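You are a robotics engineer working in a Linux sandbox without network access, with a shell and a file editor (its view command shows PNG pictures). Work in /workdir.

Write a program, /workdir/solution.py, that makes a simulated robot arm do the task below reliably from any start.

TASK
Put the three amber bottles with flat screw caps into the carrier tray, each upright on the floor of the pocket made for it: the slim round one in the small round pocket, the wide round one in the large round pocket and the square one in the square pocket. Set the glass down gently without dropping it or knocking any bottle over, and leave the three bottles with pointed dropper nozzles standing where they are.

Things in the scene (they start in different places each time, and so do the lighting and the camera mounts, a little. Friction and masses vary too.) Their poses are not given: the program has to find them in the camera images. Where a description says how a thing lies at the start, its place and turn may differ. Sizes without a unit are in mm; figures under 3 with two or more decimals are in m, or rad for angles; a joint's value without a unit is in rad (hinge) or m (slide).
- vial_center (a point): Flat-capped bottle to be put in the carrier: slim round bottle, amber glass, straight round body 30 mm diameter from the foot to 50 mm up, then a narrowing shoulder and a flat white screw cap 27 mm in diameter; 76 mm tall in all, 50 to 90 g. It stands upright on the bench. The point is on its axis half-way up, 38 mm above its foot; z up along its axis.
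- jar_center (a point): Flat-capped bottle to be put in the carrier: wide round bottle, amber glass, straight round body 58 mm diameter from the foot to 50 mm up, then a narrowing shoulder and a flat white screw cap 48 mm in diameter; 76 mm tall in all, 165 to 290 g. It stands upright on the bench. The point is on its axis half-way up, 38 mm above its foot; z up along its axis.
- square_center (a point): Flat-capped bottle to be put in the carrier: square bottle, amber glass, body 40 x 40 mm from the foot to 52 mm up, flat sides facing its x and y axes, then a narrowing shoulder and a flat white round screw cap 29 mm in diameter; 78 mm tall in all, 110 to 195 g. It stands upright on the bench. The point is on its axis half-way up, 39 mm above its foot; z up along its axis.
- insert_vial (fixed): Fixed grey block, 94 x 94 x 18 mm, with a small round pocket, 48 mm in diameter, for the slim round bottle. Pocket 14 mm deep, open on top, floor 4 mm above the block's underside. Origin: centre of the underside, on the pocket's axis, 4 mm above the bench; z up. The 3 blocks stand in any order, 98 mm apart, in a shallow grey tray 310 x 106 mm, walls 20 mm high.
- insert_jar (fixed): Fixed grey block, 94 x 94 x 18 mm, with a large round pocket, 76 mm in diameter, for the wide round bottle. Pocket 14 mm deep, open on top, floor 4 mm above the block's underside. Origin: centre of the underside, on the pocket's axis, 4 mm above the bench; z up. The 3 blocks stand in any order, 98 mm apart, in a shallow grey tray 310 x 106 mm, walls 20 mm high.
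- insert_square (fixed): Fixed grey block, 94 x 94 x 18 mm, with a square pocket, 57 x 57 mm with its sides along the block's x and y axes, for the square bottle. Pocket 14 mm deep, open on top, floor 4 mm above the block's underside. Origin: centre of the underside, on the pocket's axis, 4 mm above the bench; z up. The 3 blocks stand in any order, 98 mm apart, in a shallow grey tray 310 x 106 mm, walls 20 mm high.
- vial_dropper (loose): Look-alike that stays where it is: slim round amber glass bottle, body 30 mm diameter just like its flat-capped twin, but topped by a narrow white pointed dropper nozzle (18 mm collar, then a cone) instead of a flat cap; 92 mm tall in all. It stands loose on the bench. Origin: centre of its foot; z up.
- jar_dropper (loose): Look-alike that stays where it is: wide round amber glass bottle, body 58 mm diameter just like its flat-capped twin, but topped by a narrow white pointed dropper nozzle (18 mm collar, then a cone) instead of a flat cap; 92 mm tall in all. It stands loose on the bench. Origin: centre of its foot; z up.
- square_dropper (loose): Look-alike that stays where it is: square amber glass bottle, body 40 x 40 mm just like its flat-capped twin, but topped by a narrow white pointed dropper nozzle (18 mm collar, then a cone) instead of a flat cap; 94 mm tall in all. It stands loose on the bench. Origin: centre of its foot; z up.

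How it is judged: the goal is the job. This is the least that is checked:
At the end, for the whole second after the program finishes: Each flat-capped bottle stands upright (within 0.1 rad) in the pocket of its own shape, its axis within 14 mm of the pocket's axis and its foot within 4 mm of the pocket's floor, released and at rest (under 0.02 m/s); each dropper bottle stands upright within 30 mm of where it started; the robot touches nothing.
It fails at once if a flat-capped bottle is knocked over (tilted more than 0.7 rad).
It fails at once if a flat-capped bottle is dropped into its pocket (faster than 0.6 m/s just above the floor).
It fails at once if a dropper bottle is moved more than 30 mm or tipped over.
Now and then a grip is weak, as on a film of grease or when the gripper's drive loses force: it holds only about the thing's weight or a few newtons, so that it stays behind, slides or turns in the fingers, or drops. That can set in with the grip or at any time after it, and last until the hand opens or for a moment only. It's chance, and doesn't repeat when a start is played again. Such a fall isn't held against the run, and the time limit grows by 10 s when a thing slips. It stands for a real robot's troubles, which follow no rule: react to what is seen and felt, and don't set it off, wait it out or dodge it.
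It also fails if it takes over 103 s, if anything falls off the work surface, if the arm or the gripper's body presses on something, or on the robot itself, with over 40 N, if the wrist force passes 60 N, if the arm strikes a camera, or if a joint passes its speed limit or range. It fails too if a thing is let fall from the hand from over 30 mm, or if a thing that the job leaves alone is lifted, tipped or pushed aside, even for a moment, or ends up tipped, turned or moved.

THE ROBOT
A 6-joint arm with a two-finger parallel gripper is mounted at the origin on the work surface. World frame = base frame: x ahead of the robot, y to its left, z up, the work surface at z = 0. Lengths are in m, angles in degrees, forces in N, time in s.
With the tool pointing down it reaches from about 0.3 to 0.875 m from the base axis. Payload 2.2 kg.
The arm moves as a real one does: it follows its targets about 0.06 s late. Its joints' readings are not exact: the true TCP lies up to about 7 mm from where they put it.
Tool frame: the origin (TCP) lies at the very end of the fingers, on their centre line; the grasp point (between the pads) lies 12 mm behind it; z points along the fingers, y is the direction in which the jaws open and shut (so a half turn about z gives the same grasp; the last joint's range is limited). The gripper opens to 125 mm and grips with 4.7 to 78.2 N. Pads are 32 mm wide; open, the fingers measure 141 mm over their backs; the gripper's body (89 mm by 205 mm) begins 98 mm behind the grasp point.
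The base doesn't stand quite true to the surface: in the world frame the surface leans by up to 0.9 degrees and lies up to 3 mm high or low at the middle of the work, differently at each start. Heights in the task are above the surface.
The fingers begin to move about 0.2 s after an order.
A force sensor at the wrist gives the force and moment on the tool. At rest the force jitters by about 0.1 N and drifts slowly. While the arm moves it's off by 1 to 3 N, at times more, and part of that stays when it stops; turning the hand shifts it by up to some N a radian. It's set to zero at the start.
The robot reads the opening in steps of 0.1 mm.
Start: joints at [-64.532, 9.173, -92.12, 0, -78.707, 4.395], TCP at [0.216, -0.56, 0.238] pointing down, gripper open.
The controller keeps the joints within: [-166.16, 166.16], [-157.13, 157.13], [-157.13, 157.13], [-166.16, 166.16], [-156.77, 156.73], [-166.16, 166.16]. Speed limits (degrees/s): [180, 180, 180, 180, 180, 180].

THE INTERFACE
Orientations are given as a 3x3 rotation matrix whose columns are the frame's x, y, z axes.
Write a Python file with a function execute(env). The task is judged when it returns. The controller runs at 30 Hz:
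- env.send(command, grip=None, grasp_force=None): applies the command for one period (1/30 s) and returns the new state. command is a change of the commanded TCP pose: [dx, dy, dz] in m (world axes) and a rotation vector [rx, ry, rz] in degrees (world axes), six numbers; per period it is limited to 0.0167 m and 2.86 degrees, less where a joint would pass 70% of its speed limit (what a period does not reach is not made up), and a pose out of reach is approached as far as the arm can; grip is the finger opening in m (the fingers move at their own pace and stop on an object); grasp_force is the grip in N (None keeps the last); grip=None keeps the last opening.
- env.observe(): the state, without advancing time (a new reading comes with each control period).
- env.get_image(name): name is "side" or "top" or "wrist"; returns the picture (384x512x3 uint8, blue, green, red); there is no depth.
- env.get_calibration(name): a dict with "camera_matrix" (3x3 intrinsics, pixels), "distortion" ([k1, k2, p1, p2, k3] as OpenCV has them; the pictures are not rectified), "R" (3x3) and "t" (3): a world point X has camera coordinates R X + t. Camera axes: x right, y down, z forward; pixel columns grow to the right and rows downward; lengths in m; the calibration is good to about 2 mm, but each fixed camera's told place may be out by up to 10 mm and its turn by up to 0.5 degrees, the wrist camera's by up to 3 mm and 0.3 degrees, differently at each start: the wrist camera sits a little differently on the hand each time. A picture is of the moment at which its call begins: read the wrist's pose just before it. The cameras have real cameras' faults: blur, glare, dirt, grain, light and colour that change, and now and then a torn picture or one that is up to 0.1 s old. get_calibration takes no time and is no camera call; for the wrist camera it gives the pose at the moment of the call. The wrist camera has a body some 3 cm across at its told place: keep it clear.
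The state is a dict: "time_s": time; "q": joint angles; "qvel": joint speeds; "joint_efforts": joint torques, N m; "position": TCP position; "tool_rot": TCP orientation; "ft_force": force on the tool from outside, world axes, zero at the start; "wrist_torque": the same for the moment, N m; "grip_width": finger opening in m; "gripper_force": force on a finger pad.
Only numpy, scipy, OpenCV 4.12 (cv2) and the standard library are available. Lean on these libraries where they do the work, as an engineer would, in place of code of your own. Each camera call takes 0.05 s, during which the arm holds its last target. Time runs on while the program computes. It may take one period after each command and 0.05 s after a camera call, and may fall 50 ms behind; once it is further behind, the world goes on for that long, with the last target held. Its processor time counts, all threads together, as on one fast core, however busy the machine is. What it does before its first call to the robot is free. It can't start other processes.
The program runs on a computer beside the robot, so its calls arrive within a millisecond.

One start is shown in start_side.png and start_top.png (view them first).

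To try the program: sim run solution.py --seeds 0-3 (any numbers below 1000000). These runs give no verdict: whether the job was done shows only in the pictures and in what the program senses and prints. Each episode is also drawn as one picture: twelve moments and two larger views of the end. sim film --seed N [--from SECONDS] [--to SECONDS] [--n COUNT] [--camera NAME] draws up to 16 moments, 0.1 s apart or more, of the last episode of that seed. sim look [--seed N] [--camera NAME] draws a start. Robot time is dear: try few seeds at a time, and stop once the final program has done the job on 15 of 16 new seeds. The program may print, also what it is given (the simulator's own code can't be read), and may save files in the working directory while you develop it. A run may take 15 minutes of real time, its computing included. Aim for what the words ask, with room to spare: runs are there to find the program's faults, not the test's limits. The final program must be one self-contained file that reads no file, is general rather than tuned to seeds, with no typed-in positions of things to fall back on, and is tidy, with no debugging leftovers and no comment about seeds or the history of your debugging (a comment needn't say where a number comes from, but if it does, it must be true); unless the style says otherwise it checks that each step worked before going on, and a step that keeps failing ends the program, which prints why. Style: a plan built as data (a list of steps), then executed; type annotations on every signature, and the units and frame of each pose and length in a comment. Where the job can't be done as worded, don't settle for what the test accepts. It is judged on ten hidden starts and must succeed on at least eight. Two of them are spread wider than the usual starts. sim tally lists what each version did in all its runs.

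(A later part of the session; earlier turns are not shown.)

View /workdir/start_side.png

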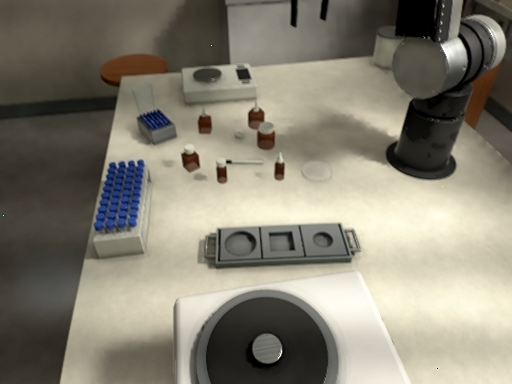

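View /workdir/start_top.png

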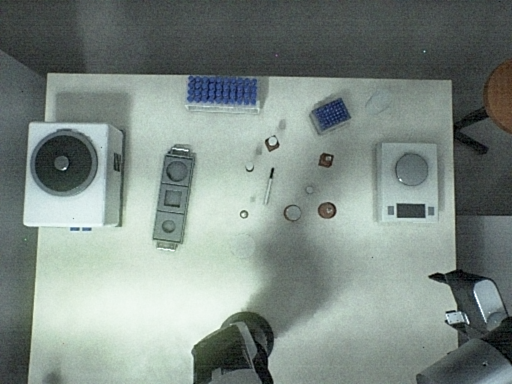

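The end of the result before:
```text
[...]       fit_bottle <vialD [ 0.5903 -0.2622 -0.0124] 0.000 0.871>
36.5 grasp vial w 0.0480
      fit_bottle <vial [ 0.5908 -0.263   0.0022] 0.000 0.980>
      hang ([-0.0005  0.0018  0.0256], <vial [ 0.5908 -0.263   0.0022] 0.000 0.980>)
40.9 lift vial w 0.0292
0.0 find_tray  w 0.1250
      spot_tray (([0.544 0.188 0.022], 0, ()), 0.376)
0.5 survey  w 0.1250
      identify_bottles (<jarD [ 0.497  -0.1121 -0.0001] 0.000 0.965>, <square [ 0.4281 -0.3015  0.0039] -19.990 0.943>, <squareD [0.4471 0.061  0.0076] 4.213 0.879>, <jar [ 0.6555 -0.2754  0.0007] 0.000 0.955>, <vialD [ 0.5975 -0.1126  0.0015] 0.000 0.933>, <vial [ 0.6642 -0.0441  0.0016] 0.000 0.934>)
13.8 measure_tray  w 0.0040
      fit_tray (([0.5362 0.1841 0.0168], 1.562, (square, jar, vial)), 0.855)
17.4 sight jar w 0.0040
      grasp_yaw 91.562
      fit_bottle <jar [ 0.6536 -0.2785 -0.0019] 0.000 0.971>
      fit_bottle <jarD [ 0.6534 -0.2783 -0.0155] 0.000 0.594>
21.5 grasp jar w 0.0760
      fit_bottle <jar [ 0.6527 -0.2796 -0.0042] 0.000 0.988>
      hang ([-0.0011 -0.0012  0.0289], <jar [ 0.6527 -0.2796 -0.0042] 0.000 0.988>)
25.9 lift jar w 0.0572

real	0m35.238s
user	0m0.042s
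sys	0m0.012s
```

```bash
cd /workdir; cat > lg.py <<'E'
import pickle,sys,numpy as np
np.set_printoptions(precision=1,suppress=True,linewidth=170,floatmode='fixed')
V,L=pickle.load(open(f'data/s{sys.argv[1]}.pkl','rb'))
for st,s in [l for l in L if float(sys.argv[2])<=l[1]['time_s']<=float(sys.argv[3])][::int(sys.argv[4])]:
    print(f"{s['time_s']:.2f}",st,s['position']*1000,s['ft_force'],s['wrist_torque']*100,'%.1f %.1f'%(s['grip_width']*1000,s['gripper_force']),np.array2string(s['q'][[0,1,2,4]],precision=2))
E
python3 lg.py 1 21.4 27.3 2; python3 lg.py 0 29.1 31 1
```

```text
21.55 grasp jar [ 655.6 -275.6  139.5] [-0.8  1.4 -0.2] [6.5 3.6 0.5] 76.0 0.0 [-19.08  28.09 -79.36 -72.56]
21.62 grasp jar [ 656.4 -275.7  139.2] [-1.7  1.4  0.4] [13.1 12.9  1.9] 76.0 0.0 [-19.07  28.12 -79.35 -72.43]
21.68 grasp jar [ 659.0 -276.7  136.3] [0.6 0.8 2.7] [ 3.0 -4.1  1.7] 76.0 0.0 [-19.07  28.27 -79.46 -71.79]
21.75 grasp jar [ 658.2 -276.6  127.3] [0.3 0.8 0.9] [ 8.9 -5.5  1.5] 76.0 0.0 [-19.10  28.65 -79.93 -71.02]
21.82 grasp jar [ 654.2 -276.2  116.2] [-0.8  1.4 -1.9] [7.1 5.6 1.9] 76.0 0.0 [-19.21  29.11 -80.52 -70.46]
21.88 grasp jar [ 651.1 -276.3  110.6] [-2.0  1.0 -3.3] [ 5.7 16.3  0.6] 76.0 0.0 [-19.30  29.35 -80.82 -70.29]
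21.95 grasp jar [ 652.5 -276.9  112.2] [-0.7  1.3 -0.4] [4.6 5.2 0.1] 76.0 0.0 [-19.31  29.28 -80.73 -70.24]
22.02 grasp jar [ 654.1 -277.4  114.1] [-0.1  1.2  0.5] [ 3.8 -2.7  1.9] 76.0 0.0 [-19.30  29.20 -80.65 -70.17]
22.08 grasp jar [ 653.5 -277.3  113.7] [-0.8  1.4 -0.8] [6.2 7.0 0.3] 76.0 0.0 [-19.32  29.19 -80.69 -70.19]
22.15 grasp jar [ 653.6 -277.6  113.9] [-0.5  1.2 -0.7] [ 5.5  4.1 -0.8] 76.0 0.0 [-19.33  29.19 -80.68 -70.18]
22.22 grasp jar [ 653.8 -277.9  114.6] [-0.7  1.5 -0.4] [8.0 4.5 1.7] 76.0 0.0 [-19.35  29.14 -80.66 -70.19]
22.28 grasp jar [ 654.2 -278.6  115.5] [-0.6  1.2 -0.2] [5.4 5.6 1.4] 76.0 0.0 [-19.39  29.10 -80.62 -70.19]
22.35 grasp jar [ 654.6 -279.3  116.4] [-0.6  0.9  0.1] [4.4 2.3 2.0] 76.0 0.0 [-19.41  29.06 -80.58 -70.18]
22.42 grasp jar [ 654.6 -279.2  116.4] [-0.6  1.3 -0.3] [6.3 4.3 3.2] 76.0 0.0 [-19.41  29.06 -80.58 -70.19]
22.48 grasp jar [ 654.5 -279.2  116.3] [-0.6  1.3 -0.5] [8.1 4.9 1.4] 76.0 0.0 [-19.41  29.07 -80.59 -70.19]
22.55 grasp jar [ 654.5 -279.4  116.4] [-0.6  1.2 -0.4] [5.9 4.7 0.7] 76.0 0.0 [-19.41  29.06 -80.58 -70.19]
22.62 grasp jar [ 654.4 -279.3  116.5] [-0.5  1.3 -0.1] [7.7 3.8 1.1] 76.0 0.0 [-19.41  29.06 -80.58 -70.21]
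22.68 grasp jar [ 654.0 -279.2  116.3] [-0.6  1.2 -0.4] [8.8 4.0 0.6] 76.0 0.0 [-19.41  29.06 -80.59 -70.26]
22.75 grasp jar [ 653.9 -279.3  116.4] [-0.6  1.2 -0.4] [5.8 6.4 0.3] 76.0 0.0 [-19.41  29.06 -80.58 -70.27]
22.82 grasp jar [ 654.0 -279.3  116.5] [-0.5  1.2 -0.2] [ 6.0  1.5 -0.8] 76.0 0.0 [-19.41  29.06 -80.58 -70.27]
22.88 grasp jar [ 653.8 -279.2  116.4] [-0.6  1.4 -0.3] [6.1 5.3 1.4] 76.0 0.0 [-19.41  29.06 -80.58 -70.28]
22.95 grasp jar [ 653.8 -279.3  116.2] [-0.4  1.4 -0.1] [6.0 4.8 1.9] 76.0 0.0 [-19.41  29.08 -80.58 -70.28]
23.02 grasp jar [ 653.7 -279.2  116.0] [-0.6  1.4 -0.2] [5.8 4.5 1.2] 76.0 0.0 [-19.41  29.10 -80.58 -70.29]
23.08 grasp jar [ 653.7 -279.2  115.3] [-0.8  1.6  0.5] [6.5 5.8 2.6] 76.0 0.0 [-19.41  29.15 -80.58 -70.26]
23.15 grasp jar [ 654.2 -279.5  112.3] [-0.5  0.9  0.9] [6.0 0.8 0.6] 76.0 0.0 [-19.41  29.31 -80.71 -69.90]
23.22 grasp jar [ 654.0 -279.4  105.9] [0.1 1.0 0.7] [7.6 2.5 1.2] 76.0 0.0 [-19.41  29.62 -80.99 -69.33]
23.28 grasp jar [ 653.3 -279.2   97.3] [-1.1  1.4  0.6] [4.9 4.1 0.4] 76.0 0.0 [-19.41  30.05 -81.36 -68.63]
23.35 grasp jar [ 652.8 -278.8   87.5] [-1.5  0.9  0.3] [7.7 4.7 0.9] 76.0 0.0 [-19.39  30.56 -81.75 -67.80]
23.42 grasp jar [ 652.7 -278.4   77.2] [-0.8  1.6 -0.0] [6.9 4.0 1.3] 76.0 0.0 [-19.37  31.13 -82.12 -66.90]
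23.48 grasp jar [ 652.6 -278.2   66.6] [-0.6  0.8 -0.7] [6.6 3.8 2.3] 76.0 0.0 [-19.36  31.74 -82.48 -65.96]
23.55 grasp jar [ 652.5 -278.0   56.2] [-0.8  1.1 -0.4] [6.7 4.0 0.8] 76.0 0.0 [-19.34  32.35 -82.80 -65.05]
23.62 grasp jar [ 652.3 -277.8   46.4] [-0.6  0.9 -0.4] [ 7.7  3.3 -0.3] 76.0 0.0 [-19.34  32.95 -83.07 -64.19]
23.68 grasp jar [ 652.3 -277.7   37.8] [-0.7  1.5 -0.9] [8.6 3.0 1.3] 76.0 0.0 [-19.33  33.50 -83.29 -63.44]
23.75 grasp jar [ 652.3 -277.7   30.8] [-0.8  1.0 -0.9] [ 6.6  4.5 -0.2] 76.0 0.0 [-19.32  33.96 -83.45 -62.82]
23.82 grasp jar [ 652.3 -277.6   25.7] [-0.5  0.6 -1.0] [5.7 2.8 1.0] 76.0 0.0 [-19.32  34.29 -83.56 -62.37]
23.88 grasp jar [ 652.4 -277.7   22.8] [-0.6  1.4 -1.2] [7.3 4.1 2.7] 76.0 0.0 [-19.32  34.49 -83.62 -62.11]
23.95 grasp jar [ 652.6 -277.7   22.2] [-0.8  1.5 -0.9] [7.0 4.4 2.3] 76.0 0.0 [-19.32  34.53 -83.63 -62.03]
24.02 grasp jar [ 653.3 -278.0   23.0] [-0.3  1.3  0.1] [5.6 0.6 1.2] 76.0 0.0 [-19.32  34.49 -83.59 -62.02]
24.08 grasp jar [ 653.2 -277.9   22.7] [-0.6  1.1 -0.3] [4.2 2.0 1.6] 76.0 0.0 [-19.31  34.50 -83.60 -62.01]
24.15 grasp jar [ 652.8 -277.5   22.3] [-1.0  1.4 -0.9] [7.3 7.5 1.6] 76.0 0.0 [-19.32  34.52 -83.63 -62.02]
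24.22 grasp jar [ 653.3 -277.7   22.8] [-0.6  1.3 -0.1] [5.4 1.4 1.9] 76.0 0.0 [-19.31  34.50 -83.60 -62.00]
24.28 grasp jar [ 653.3 -277.7   23.2] [-0.7  1.2 -0.4] [7.9 6.4 1.5] 76.0 0.0 [-19.31  34.45 -83.62 -62.01]
24.35 grasp jar [ 653.7 -277.9   24.1] [-0.8  0.8 -0.3] [6.8 6.5 2.3] 76.0 0.0 [-19.32  34.38 -83.61 -62.01]
24.42 grasp jar [ 654.3 -278.1   25.0] [-0.4  1.2  0.1] [5.3 0.2 1.3] 76.0 0.0 [-19.31  34.33 -83.59 -62.00]
24.48 grasp jar [ 654.0 -277.9   24.7] [-0.5  1.3 -0.6] [5.5 7.0 2.7] 76.0 0.0 [-19.31  34.34 -83.61 -62.01]
24.55 grasp jar [ 653.8 -277.8   24.5] [-0.7  1.3 -0.8] [ 5.8  6.3 -0.3] 76.0 0.0 [-19.32  34.34 -83.62 -62.02]
24.62 grasp jar [ 654.2 -277.9   24.9] [-0.4  1.2 -0.3] [7.1 4.1 0.6] 76.0 0.0 [-19.31  34.33 -83.60 -62.01]
24.68 grasp jar [ 654.1 -277.9   24.8] [-0.5  1.3 -0.4] [ 8.1  4.2 -0.5] 76.0 0.0 [-19.31  34.33 -83.61 -62.01]
24.75 grasp jar [ 653.9 -277.8   24.6] [-0.7  1.3 -0.7] [6.9 7.1 1.8] 76.0 0.0 [-19.32  34.34 -83.62 -62.01]
24.82 grasp jar [ 654.1 -277.9   24.8] [-0.5  1.2 -0.3] [6.5 3.6 2.0] 76.0 0.0 [-19.31  34.33 -83.60 -62.01]
24.88 grasp jar [ 654.1 -277.9   24.8] [-0.5  1.1 -0.3] [5.7 2.5 2.5] 73.6 0.0 [-19.31  34.33 -83.61 -62.01]
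24.95 grasp jar [ 653.9 -277.9   24.6] [-0.7  1.4 -0.6] [8.0 3.8 1.7] 70.3 0.0 [-19.32  34.34 -83.62 -62.01]
25.02 grasp jar [ 653.9 -278.2   24.8] [-0.5  1.0 -0.4] [5.5 4.7 1.0] 66.7 0.0 [-19.34  34.33 -83.61 -62.01]
25.08 grasp jar [ 653.9 -278.4   24.8] [-0.3  1.3 -0.1] [5.9 2.0 0.1] 63.0 0.0 [-19.36  34.33 -83.61 -62.01]
25.15 grasp jar [ 653.9 -278.4   24.6] [ 0.6  1.5 -0.7] [ 8.7 -8.3  1.8] 59.3 0.0 [-19.36  34.34 -83.61 -61.99]
25.22 grasp jar [ 653.8 -278.4   24.7] [-0.5  1.3 -1.7] [7.3 2.4 1.4] 57.2 30.0 [-19.36  34.33 -83.61 -62.00]
25.28 grasp jar [ 653.8 -278.4   24.7] [-0.3  1.4 -0.5] [10.2  4.0  2.0] 57.2 30.0 [-19.36  34.34 -83.61 -62.01]
25.35 grasp jar [ 653.8 -278.4   24.7] [-0.5  1.4 -0.7] [13.9  7.7  0.7] 57.2 30.0 [-19.37  34.34 -83.61 -62.01]
25.42 grasp jar [ 653.8 -278.4   24.7] [-0.8  1.6 -1.1] [13.0 12.1 -0.1] 57.2 30.0 [-19.37  34.34 -83.60 -62.01]
25.48 grasp jar [ 653.8 -278.4   24.7] [-0.7  1.4 -1.3] [11.9 12.3  0.3] 57.2 30.0 [-19.37  34.34 -83.60 -62.01]
25.55 grasp jar [ 653.8 -278.5   24.7] [-0.7  1.5 -1.6] [13.0 10.4 -0.8] 57.2 30.0 [-19.37  34.34 -83.60 -62.01]
25.62 grasp jar [ 653.9 -278.5   24.7] [-0.7  1.5 -1.6] [11.0 12.5  0.6] 57.2 30.0 [-19.37  34.34 -83.60 -62.01]
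25.68 grasp jar [ 653.9 -278.5   24.7] [-0.7  1.4 -1.7] [11.3 11.5  1.5] 57.2 30.0 [-19.37  34.35 -83.60 -62.01]
25.75 grasp jar [ 653.9 -278.5   24.7] [-0.7  1.5 -1.9] [ 9.3 10.2  0.6] 57.2 30.0 [-19.37  34.35 -83.59 -62.01]
25.97 lift jar [ 653.9 -278.5   24.7] [-0.7  1.4 -2.2] [ 8.5 10.4 -0.3] 57.2 30.0 [-19.37  34.35 -83.59 -62.01]
26.03 lift jar [ 653.9 -278.5   24.9] [ 0.3  0.9 -4.4] [ 4.5 -8.1  1.1] 57.2 30.0 [-19.38  34.33 -83.59 -62.02]
26.10 lift jar [ 652.3 -277.9   28.1] [-0.9  1.7 -5.3] [13.6 17.1  1.9] 57.2 30.0 [-19.38  34.10 -83.55 -62.52]
26.17 lift jar [ 653.2 -278.3   35.4] [-1.4  1.7 -3.2] [12.4 20.7  1.8] 57.2 30.0 [-19.37  33.66 -83.33 -63.09]
26.23 lift jar [ 657.0 -279.6   41.7] [ 0.7  0.7 -0.5] [  0.8 -10.2   2.4] 57.2 30.0 [-19.36  33.34 -83.06 -63.19]
26.30 lift jar [ 657.3 -279.7   42.2] [ 0.5  0.7 -1.7] [ 1.7 -8.0  2.6] 57.2 30.0 [-19.37  33.32 -83.03 -63.19]
26.37 lift jar [ 654.7 -278.8   40.0] [-2.1  1.7 -4.6] [13.4 25.1  1.6] 57.2 30.0 [-19.38  33.41 -83.15 -63.34]
26.43 lift jar [ 654.9 -278.9   40.1] [-0.6  1.0 -3.5] [8.2 4.8 0.8] 57.2 30.0 [-19.37  33.42 -83.13 -63.33]
26.50 lift jar [ 655.4 -279.0   40.5] [-0.2  1.1 -2.6] [ 6.0 -0.7  1.4] 57.2 30.0 [-19.37  33.40 -83.10 -63.32]
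26.57 lift jar [ 654.7 -278.8   39.8] [-0.3  1.1 -3.2] [4.3 2.8 1.2] 57.2 30.0 [-19.37  33.44 -83.14 -63.33]
26.63 lift jar [ 653.6 -278.4   38.4] [-0.8  1.1 -3.1] [9.4 8.7 0.5] 57.2 30.0 [-19.37  33.49 -83.22 -63.34]
26.70 lift jar [ 652.7 -278.0   37.4] [-1.0  1.3 -3.5] [9.8 8.3 2.0] 57.2 30.0 [-19.37  33.53 -83.28 -63.34]
26.77 lift jar [ 652.6 -278.2   37.3] [-0.7  1.1 -2.9] [7.5 5.8 1.5] 57.2 30.0 [-19.37  33.54 -83.29 -63.34]
26.83 lift jar [ 652.9 -278.4   37.6] [-0.6  1.1 -2.8] [6.2 1.7 1.1] 57.2 30.0 [-19.37  33.53 -83.27 -63.33]
26.90 lift jar [ 652.7 -278.4   37.5] [-0.6  1.3 -2.8] [7.8 6.4 0.7] 57.2 30.0 [-19.37  33.53 -83.28 -63.33]
26.97 lift jar [ 652.6 -278.3   37.3] [-0.8  1.2 -3.3] [8.4 6.0 0.1] 57.2 30.0 [-19.37  33.54 -83.29 -63.34]
27.03 lift jar [ 652.8 -278.4   37.5] [-0.5  1.2 -2.8] [5.9 2.3 0.8] 57.2 30.0 [-19.37  33.53 -83.28 -63.33]
27.10 lift jar [ 652.9 -278.4   37.5] [-0.5  1.1 -3.1] [7.9 3.2 1.3] 57.2 30.0 [-19.37  33.53 -83.28 -63.31]
27.17 lift jar [ 652.9 -278.4   37.4] [-0.7  1.2 -3.1] [ 8.2  5.2 -0.0] 57.2 30.0 [-19.37  33.54 -83.28 -63.30]
27.23 lift jar [ 653.0 -278.5   37.5] [-0.5  1.0 -3.0] [7.3 6.0 1.1] 57.2 30.0 [-19.37  33.53 -83.28 -63.30]
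27.30 lift jar [ 653.0 -278.5   37.5] [-0.6  1.2 -3.0] [8.4 4.9 2.0] 57.2 30.0 [-19.37  33.53 -83.28 -63.30]
29.11 lower jar [415.8 288.9  55.8] [-0.6 -1.6 -1.4] [-2.5  7.1  1.0] 57.1 30.0 [  39.99    6.25 -116.19  -57.44]
29.14 lower jar [415.5 288.7  54.9] [-0.4 -1.9 -1.5] [-4.2  6.1  1.3] 57.1 30.0 [  39.99    6.32 -116.23  -57.37]
29.18 lower jar [415.4 288.6  54.2] [-0.6 -1.9 -1.6] [-4.4  5.1  1.8] 57.1 30.0 [  39.99    6.38 -116.26  -57.30]
29.21 lower jar [415.4 288.6  53.4] [-0.6 -1.9 -1.6] [-2.6  7.3  2.8] 57.1 30.0 [  39.99    6.44 -116.28  -57.23]
29.24 lower jar [415.4 288.6  52.8] [-0.7 -1.8 -1.7] [-3.6  4.5  2.9] 57.1 30.0 [  39.99    6.50 -116.30  -57.15]
29.27 lower jar [415.4 288.6  52.1] [-0.6 -1.6 -1.5] [-3.5  3.1  0.7] 57.1 30.0 [  39.99    6.56 -116.31  -57.08]
29.31 lower jar [415.4 288.6  51.5] [-0.8 -1.7 -1.4] [-3.2  4.3  0.7] 57.1 30.0 [  39.99    6.61 -116.33  -57.01]
29.34 lower jar [415.4 288.6  50.9] [-0.6 -1.4 -1.3] [-4.9  4.5  2.0] 57.1 30.0 [  39.99    6.67 -116.35  -56.94]
29.38 lower jar [415.4 288.6  50.2] [-0.8 -1.7 -1.4] [-2.5  5.3  2.3] 57.1 30.0 [  39.99    6.73 -116.37  -56.86]
29.41 lower jar [415.4 288.5  49.6] [-0.7 -1.8 -1.2] [-2.9  4.3  0.9] 57.1 30.0 [  39.99    6.78 -116.39  -56.80]
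29.44 lower jar [415.3 288.5  49.0] [-0.6 -1.5 -1.4] [-3.3  3.7  3.3] 57.1 30.0 [  39.99    6.83 -116.40  -56.72]
29.48 lower jar [415.3 288.5  48.4] [-0.5 -1.5 -1.6] [-2.5  3.7  0.1] 57.1 30.0 [  39.99    6.89 -116.42  -56.65]
29.51 lower jar [415.3 288.5  47.8] [-0.8 -1.3 -1.6] [-3.3  5.3  1.1] 57.1 30.0 [  39.99    6.94 -116.44  -56.58]
29.54 lower jar [415.3 288.5  47.2] [-0.7 -1.3 -1.6] [-2.6  4.1  2.7] 57.1 30.0 [  39.99    6.99 -116.46  -56.51]
29.57 lower jar [415.3 288.6  46.5] [-0.9 -1.5 -1.6] [-1.8  5.2  1.4] 57.1 30.0 [  39.99    7.05 -116.48  -56.44]
29.61 lower jar [415.2 288.6  45.9] [-0.8 -1.2 -1.8] [-3.5  5.9  2.0] 57.1 30.0 [  39.99    7.10 -116.50  -56.37]
29.64 lower jar [415.2 288.6  45.3] [-0.6 -1.5 -1.9] [-2.9  4.4  0.5] 57.1 30.0 [  39.99    7.15 -116.51  -56.30]
29.68 lower jar [415.3 288.6  44.7] [-0.7 -1.6 -1.7] [-3.6  4.8  1.4] 57.1 30.0 [  39.99    7.21 -116.53  -56.23]
29.71 lower jar [415.3 288.6  44.1] [-0.5 -1.5 -1.8] [-3.7  4.4  0.1] 57.1 30.0 [  39.99    7.26 -116.55  -56.16]
29.74 lower jar [415.2 288.6  43.5] [-0.4 -1.4 -1.6] [-3.8  5.2  1.1] 57.1 30.0 [  39.99    7.31 -116.56  -56.09]
29.77 lower jar [415.2 288.6  42.9] [-0.7 -1.2 -1.4] [-3.6  5.9  1.2] 57.1 30.0 [  39.99    7.36 -116.58  -56.02]
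29.81 lower jar [415.3 288.6  42.3] [-0.6 -1.2 -1.4] [-2.7  6.0  2.3] 57.1 30.0 [  39.99    7.42 -116.60  -55.95]
29.84 lower jar [415.3 288.5  41.7] [-0.6 -1.5 -1.5] [-3.8  6.2  1.2] 57.1 30.0 [  39.99    7.47 -116.62  -55.88]
29.88 lower jar [415.2 288.6  41.1] [-0.5 -1.3 -1.6] [-2.1  4.7  0.7] 57.1 30.0 [  39.99    7.52 -116.63  -55.81]
29.91 lower jar [415.2 288.6  40.5] [-0.5 -1.4 -1.8] [-3.8  4.9  1.1] 57.1 30.0 [  39.99    7.58 -116.65  -55.74]
29.94 lower jar [415.2 288.6  39.9] [-0.5 -1.4 -1.7] [-2.3  5.3  1.2] 57.1 30.0 [  39.99    7.63 -116.67  -55.67]
29.98 lower jar [415.3 288.5  39.3] [-0.5 -1.2 -1.6] [-2.7  5.0  1.5] 57.1 30.0 [  39.99    7.69 -116.68  -55.60]
30.01 lower jar [415.3 288.6  39.1] [-2.1 -2.4  1.8] [-23.7  35.7   0.6] 57.1 30.0 [  39.99    7.72 -116.66  -55.60]
30.04 release jar [415.5 288.7  39.1] [-2.0 -2.4  7.0] [-23.5  60.9   1.5] 57.1 30.0 [  39.99    7.75 -116.64  -55.58]
30.07 release jar [415.5 288.7  39.1] [-2.6 -2.3 10.1] [-30.5  85.5   3.9] 57.1 30.0 [  39.99    7.77 -116.62  -55.60]
30.11 release jar [415.5 288.7  39.1] [-2.6 -2.5 10.2] [-31.9  80.8   1.6] 57.1 30.0 [  40.00    7.77 -116.62  -55.60]
30.14 release jar [415.5 288.7  39.1] [-2.5 -2.4 10.1] [-32.1  75.7   0.4] 57.1 30.0 [  40.00    7.76 -116.63  -55.60]
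30.18 release jar [415.5 288.7  39.1] [-2.6 -2.3 10.4] [-29.4  82.3   1.1] 57.1 30.0 [  40.00    7.77 -116.62  -55.60]
30.21 release jar [415.5 288.7  39.1] [-2.6 -2.4 10.2] [-29.6  80.9   3.3] 57.1 30.0 [  40.00    7.77 -116.62  -55.60]
30.24 release jar [415.5 288.7  39.1] [-2.5 -2.4 10.2] [-30.9  78.9   2.8] 57.1 30.0 [  40.00    7.77 -116.63  -55.60]
30.27 release jar [415.8 289.0  38.7] [ 0.0 -1.2  1.3] [1.2 7.4 3.0] 58.0 0.2 [  39.99    7.78 -116.65  -55.48]
30.31 release jar [415.7 288.9  38.0] [-0.4 -1.4 -0.3] [-2.2  6.1  3.4] 59.5 0.0 [  39.99    7.83 -116.69  -55.39]
30.34 release jar [415.4 288.5  37.6] [-0.5 -2.0 -0.6] [-6.7  3.1  1.8] 61.2 0.0 [  39.99    7.83 -116.73  -55.39]
30.38 release jar [415.3 288.5  37.7] [-1.1 -2.0  0.0] [-7.1 10.3  1.2] 62.9 0.0 [  39.99    7.83 -116.73  -55.40]
30.41 release jar [415.6 288.8  37.8] [-0.0 -1.3  0.2] [ 1.2 -0.8  2.6] 64.8 0.0 [  40.00    7.83 -116.72  -55.37]
30.44 release jar [415.6 288.8  37.9] [-0.3 -1.6  0.5] [-1.4  3.0  0.4] 66.6 0.0 [  39.99    7.82 -116.71  -55.38]
30.48 release jar [415.5 288.7  37.8] [-0.6 -1.8  0.3] [-5.6  3.4  1.2] 68.4 0.0 [  39.99    7.82 -116.72  -55.38]
30.51 release jar [415.4 288.6  37.7] [-0.6 -1.7 -0.0] [-4.7  5.7  0.5] 70.4 0.0 [  39.99    7.83 -116.73  -55.39]
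30.54 release jar [415.3 288.6  37.6] [-0.6 -1.7  0.0] [-4.5  5.9  1.1] 72.3 0.0 [  39.99    7.83 -116.73  -55.39]
30.57 release jar [415.4 288.6  37.7] [-0.6 -2.0  0.2] [-5.0  6.0  2.9] 74.2 0.0 [  39.99    7.83 -116.73  -55.39]
30.61 release jar [415.6 288.7  37.8] [-0.4 -1.6  0.4] [-3.4  3.0  1.9] 75.1 0.0 [  39.99    7.82 -116.72  -55.38]
30.64 release jar [415.6 288.8  37.8] [-0.4 -1.5  0.3] [-2.4  3.5  0.0] 75.5 0.0 [  39.99    7.83 -116.72  -55.38]
30.68 release jar [415.4 288.7  37.7] [-0.7 -1.7  0.2] [-5.8  7.5  1.5] 75.8 0.0 [  39.99    7.83 -116.73  -55.39]
30.71 release jar [415.4 288.6  37.7] [-0.7 -1.7  0.0] [-3.0  6.0  2.1] 75.9 0.0 [  39.99    7.83 -116.73  -55.39]
30.74 release jar [415.4 288.6  37.7] [-0.7 -1.5  0.2] [-4.4  5.1  1.5] 75.9 0.0 [  39.99    7.83 -116.73  -55.39]
30.77 release jar [415.5 288.7  37.8] [-0.5 -1.4  0.3] [-3.3  3.5  2.9] 76.0 0.0 [  39.99    7.83 -116.72  -55.38]
30.81 release jar [415.5 288.7  37.8] [-0.6 -1.5  0.5] [-3.3  3.2  1.5] 76.0 0.0 [  39.99    7.82 -116.72  -55.38]
30.84 release jar [415.5 288.7  37.8] [-0.4 -1.5  0.3] [-3.0  4.0  0.1] 76.0 0.0 [  39.99    7.83 -116.72  -55.38]
30.88 release jar [415.3 288.5  37.8] [ 0.3 -0.7 -0.9] [ 5.6 -6.2  1.8] 76.0 0.0 [  39.99    7.81 -116.74  -55.41]
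30.91 release jar [414.3 287.6  38.7] [ 0.1 -1.3 -1.7] [ 1.8 -1.9  1.8] 76.0 0.0 [  39.98    7.69 -116.76  -55.65]
30.94 release jar [412.7 286.4  40.9] [-1.2 -2.6 -1.6] [-9.5 10.5  0.9] 76.0 0.0 [  39.98    7.44 -116.76  -56.13]
30.98 release jar [411.7 285.6  44.7] [-2.0 -2.3 -2.1] [-11.4  14.2   1.0] 76.0 0.0 [  39.98    7.07 -116.69  -56.73]
```

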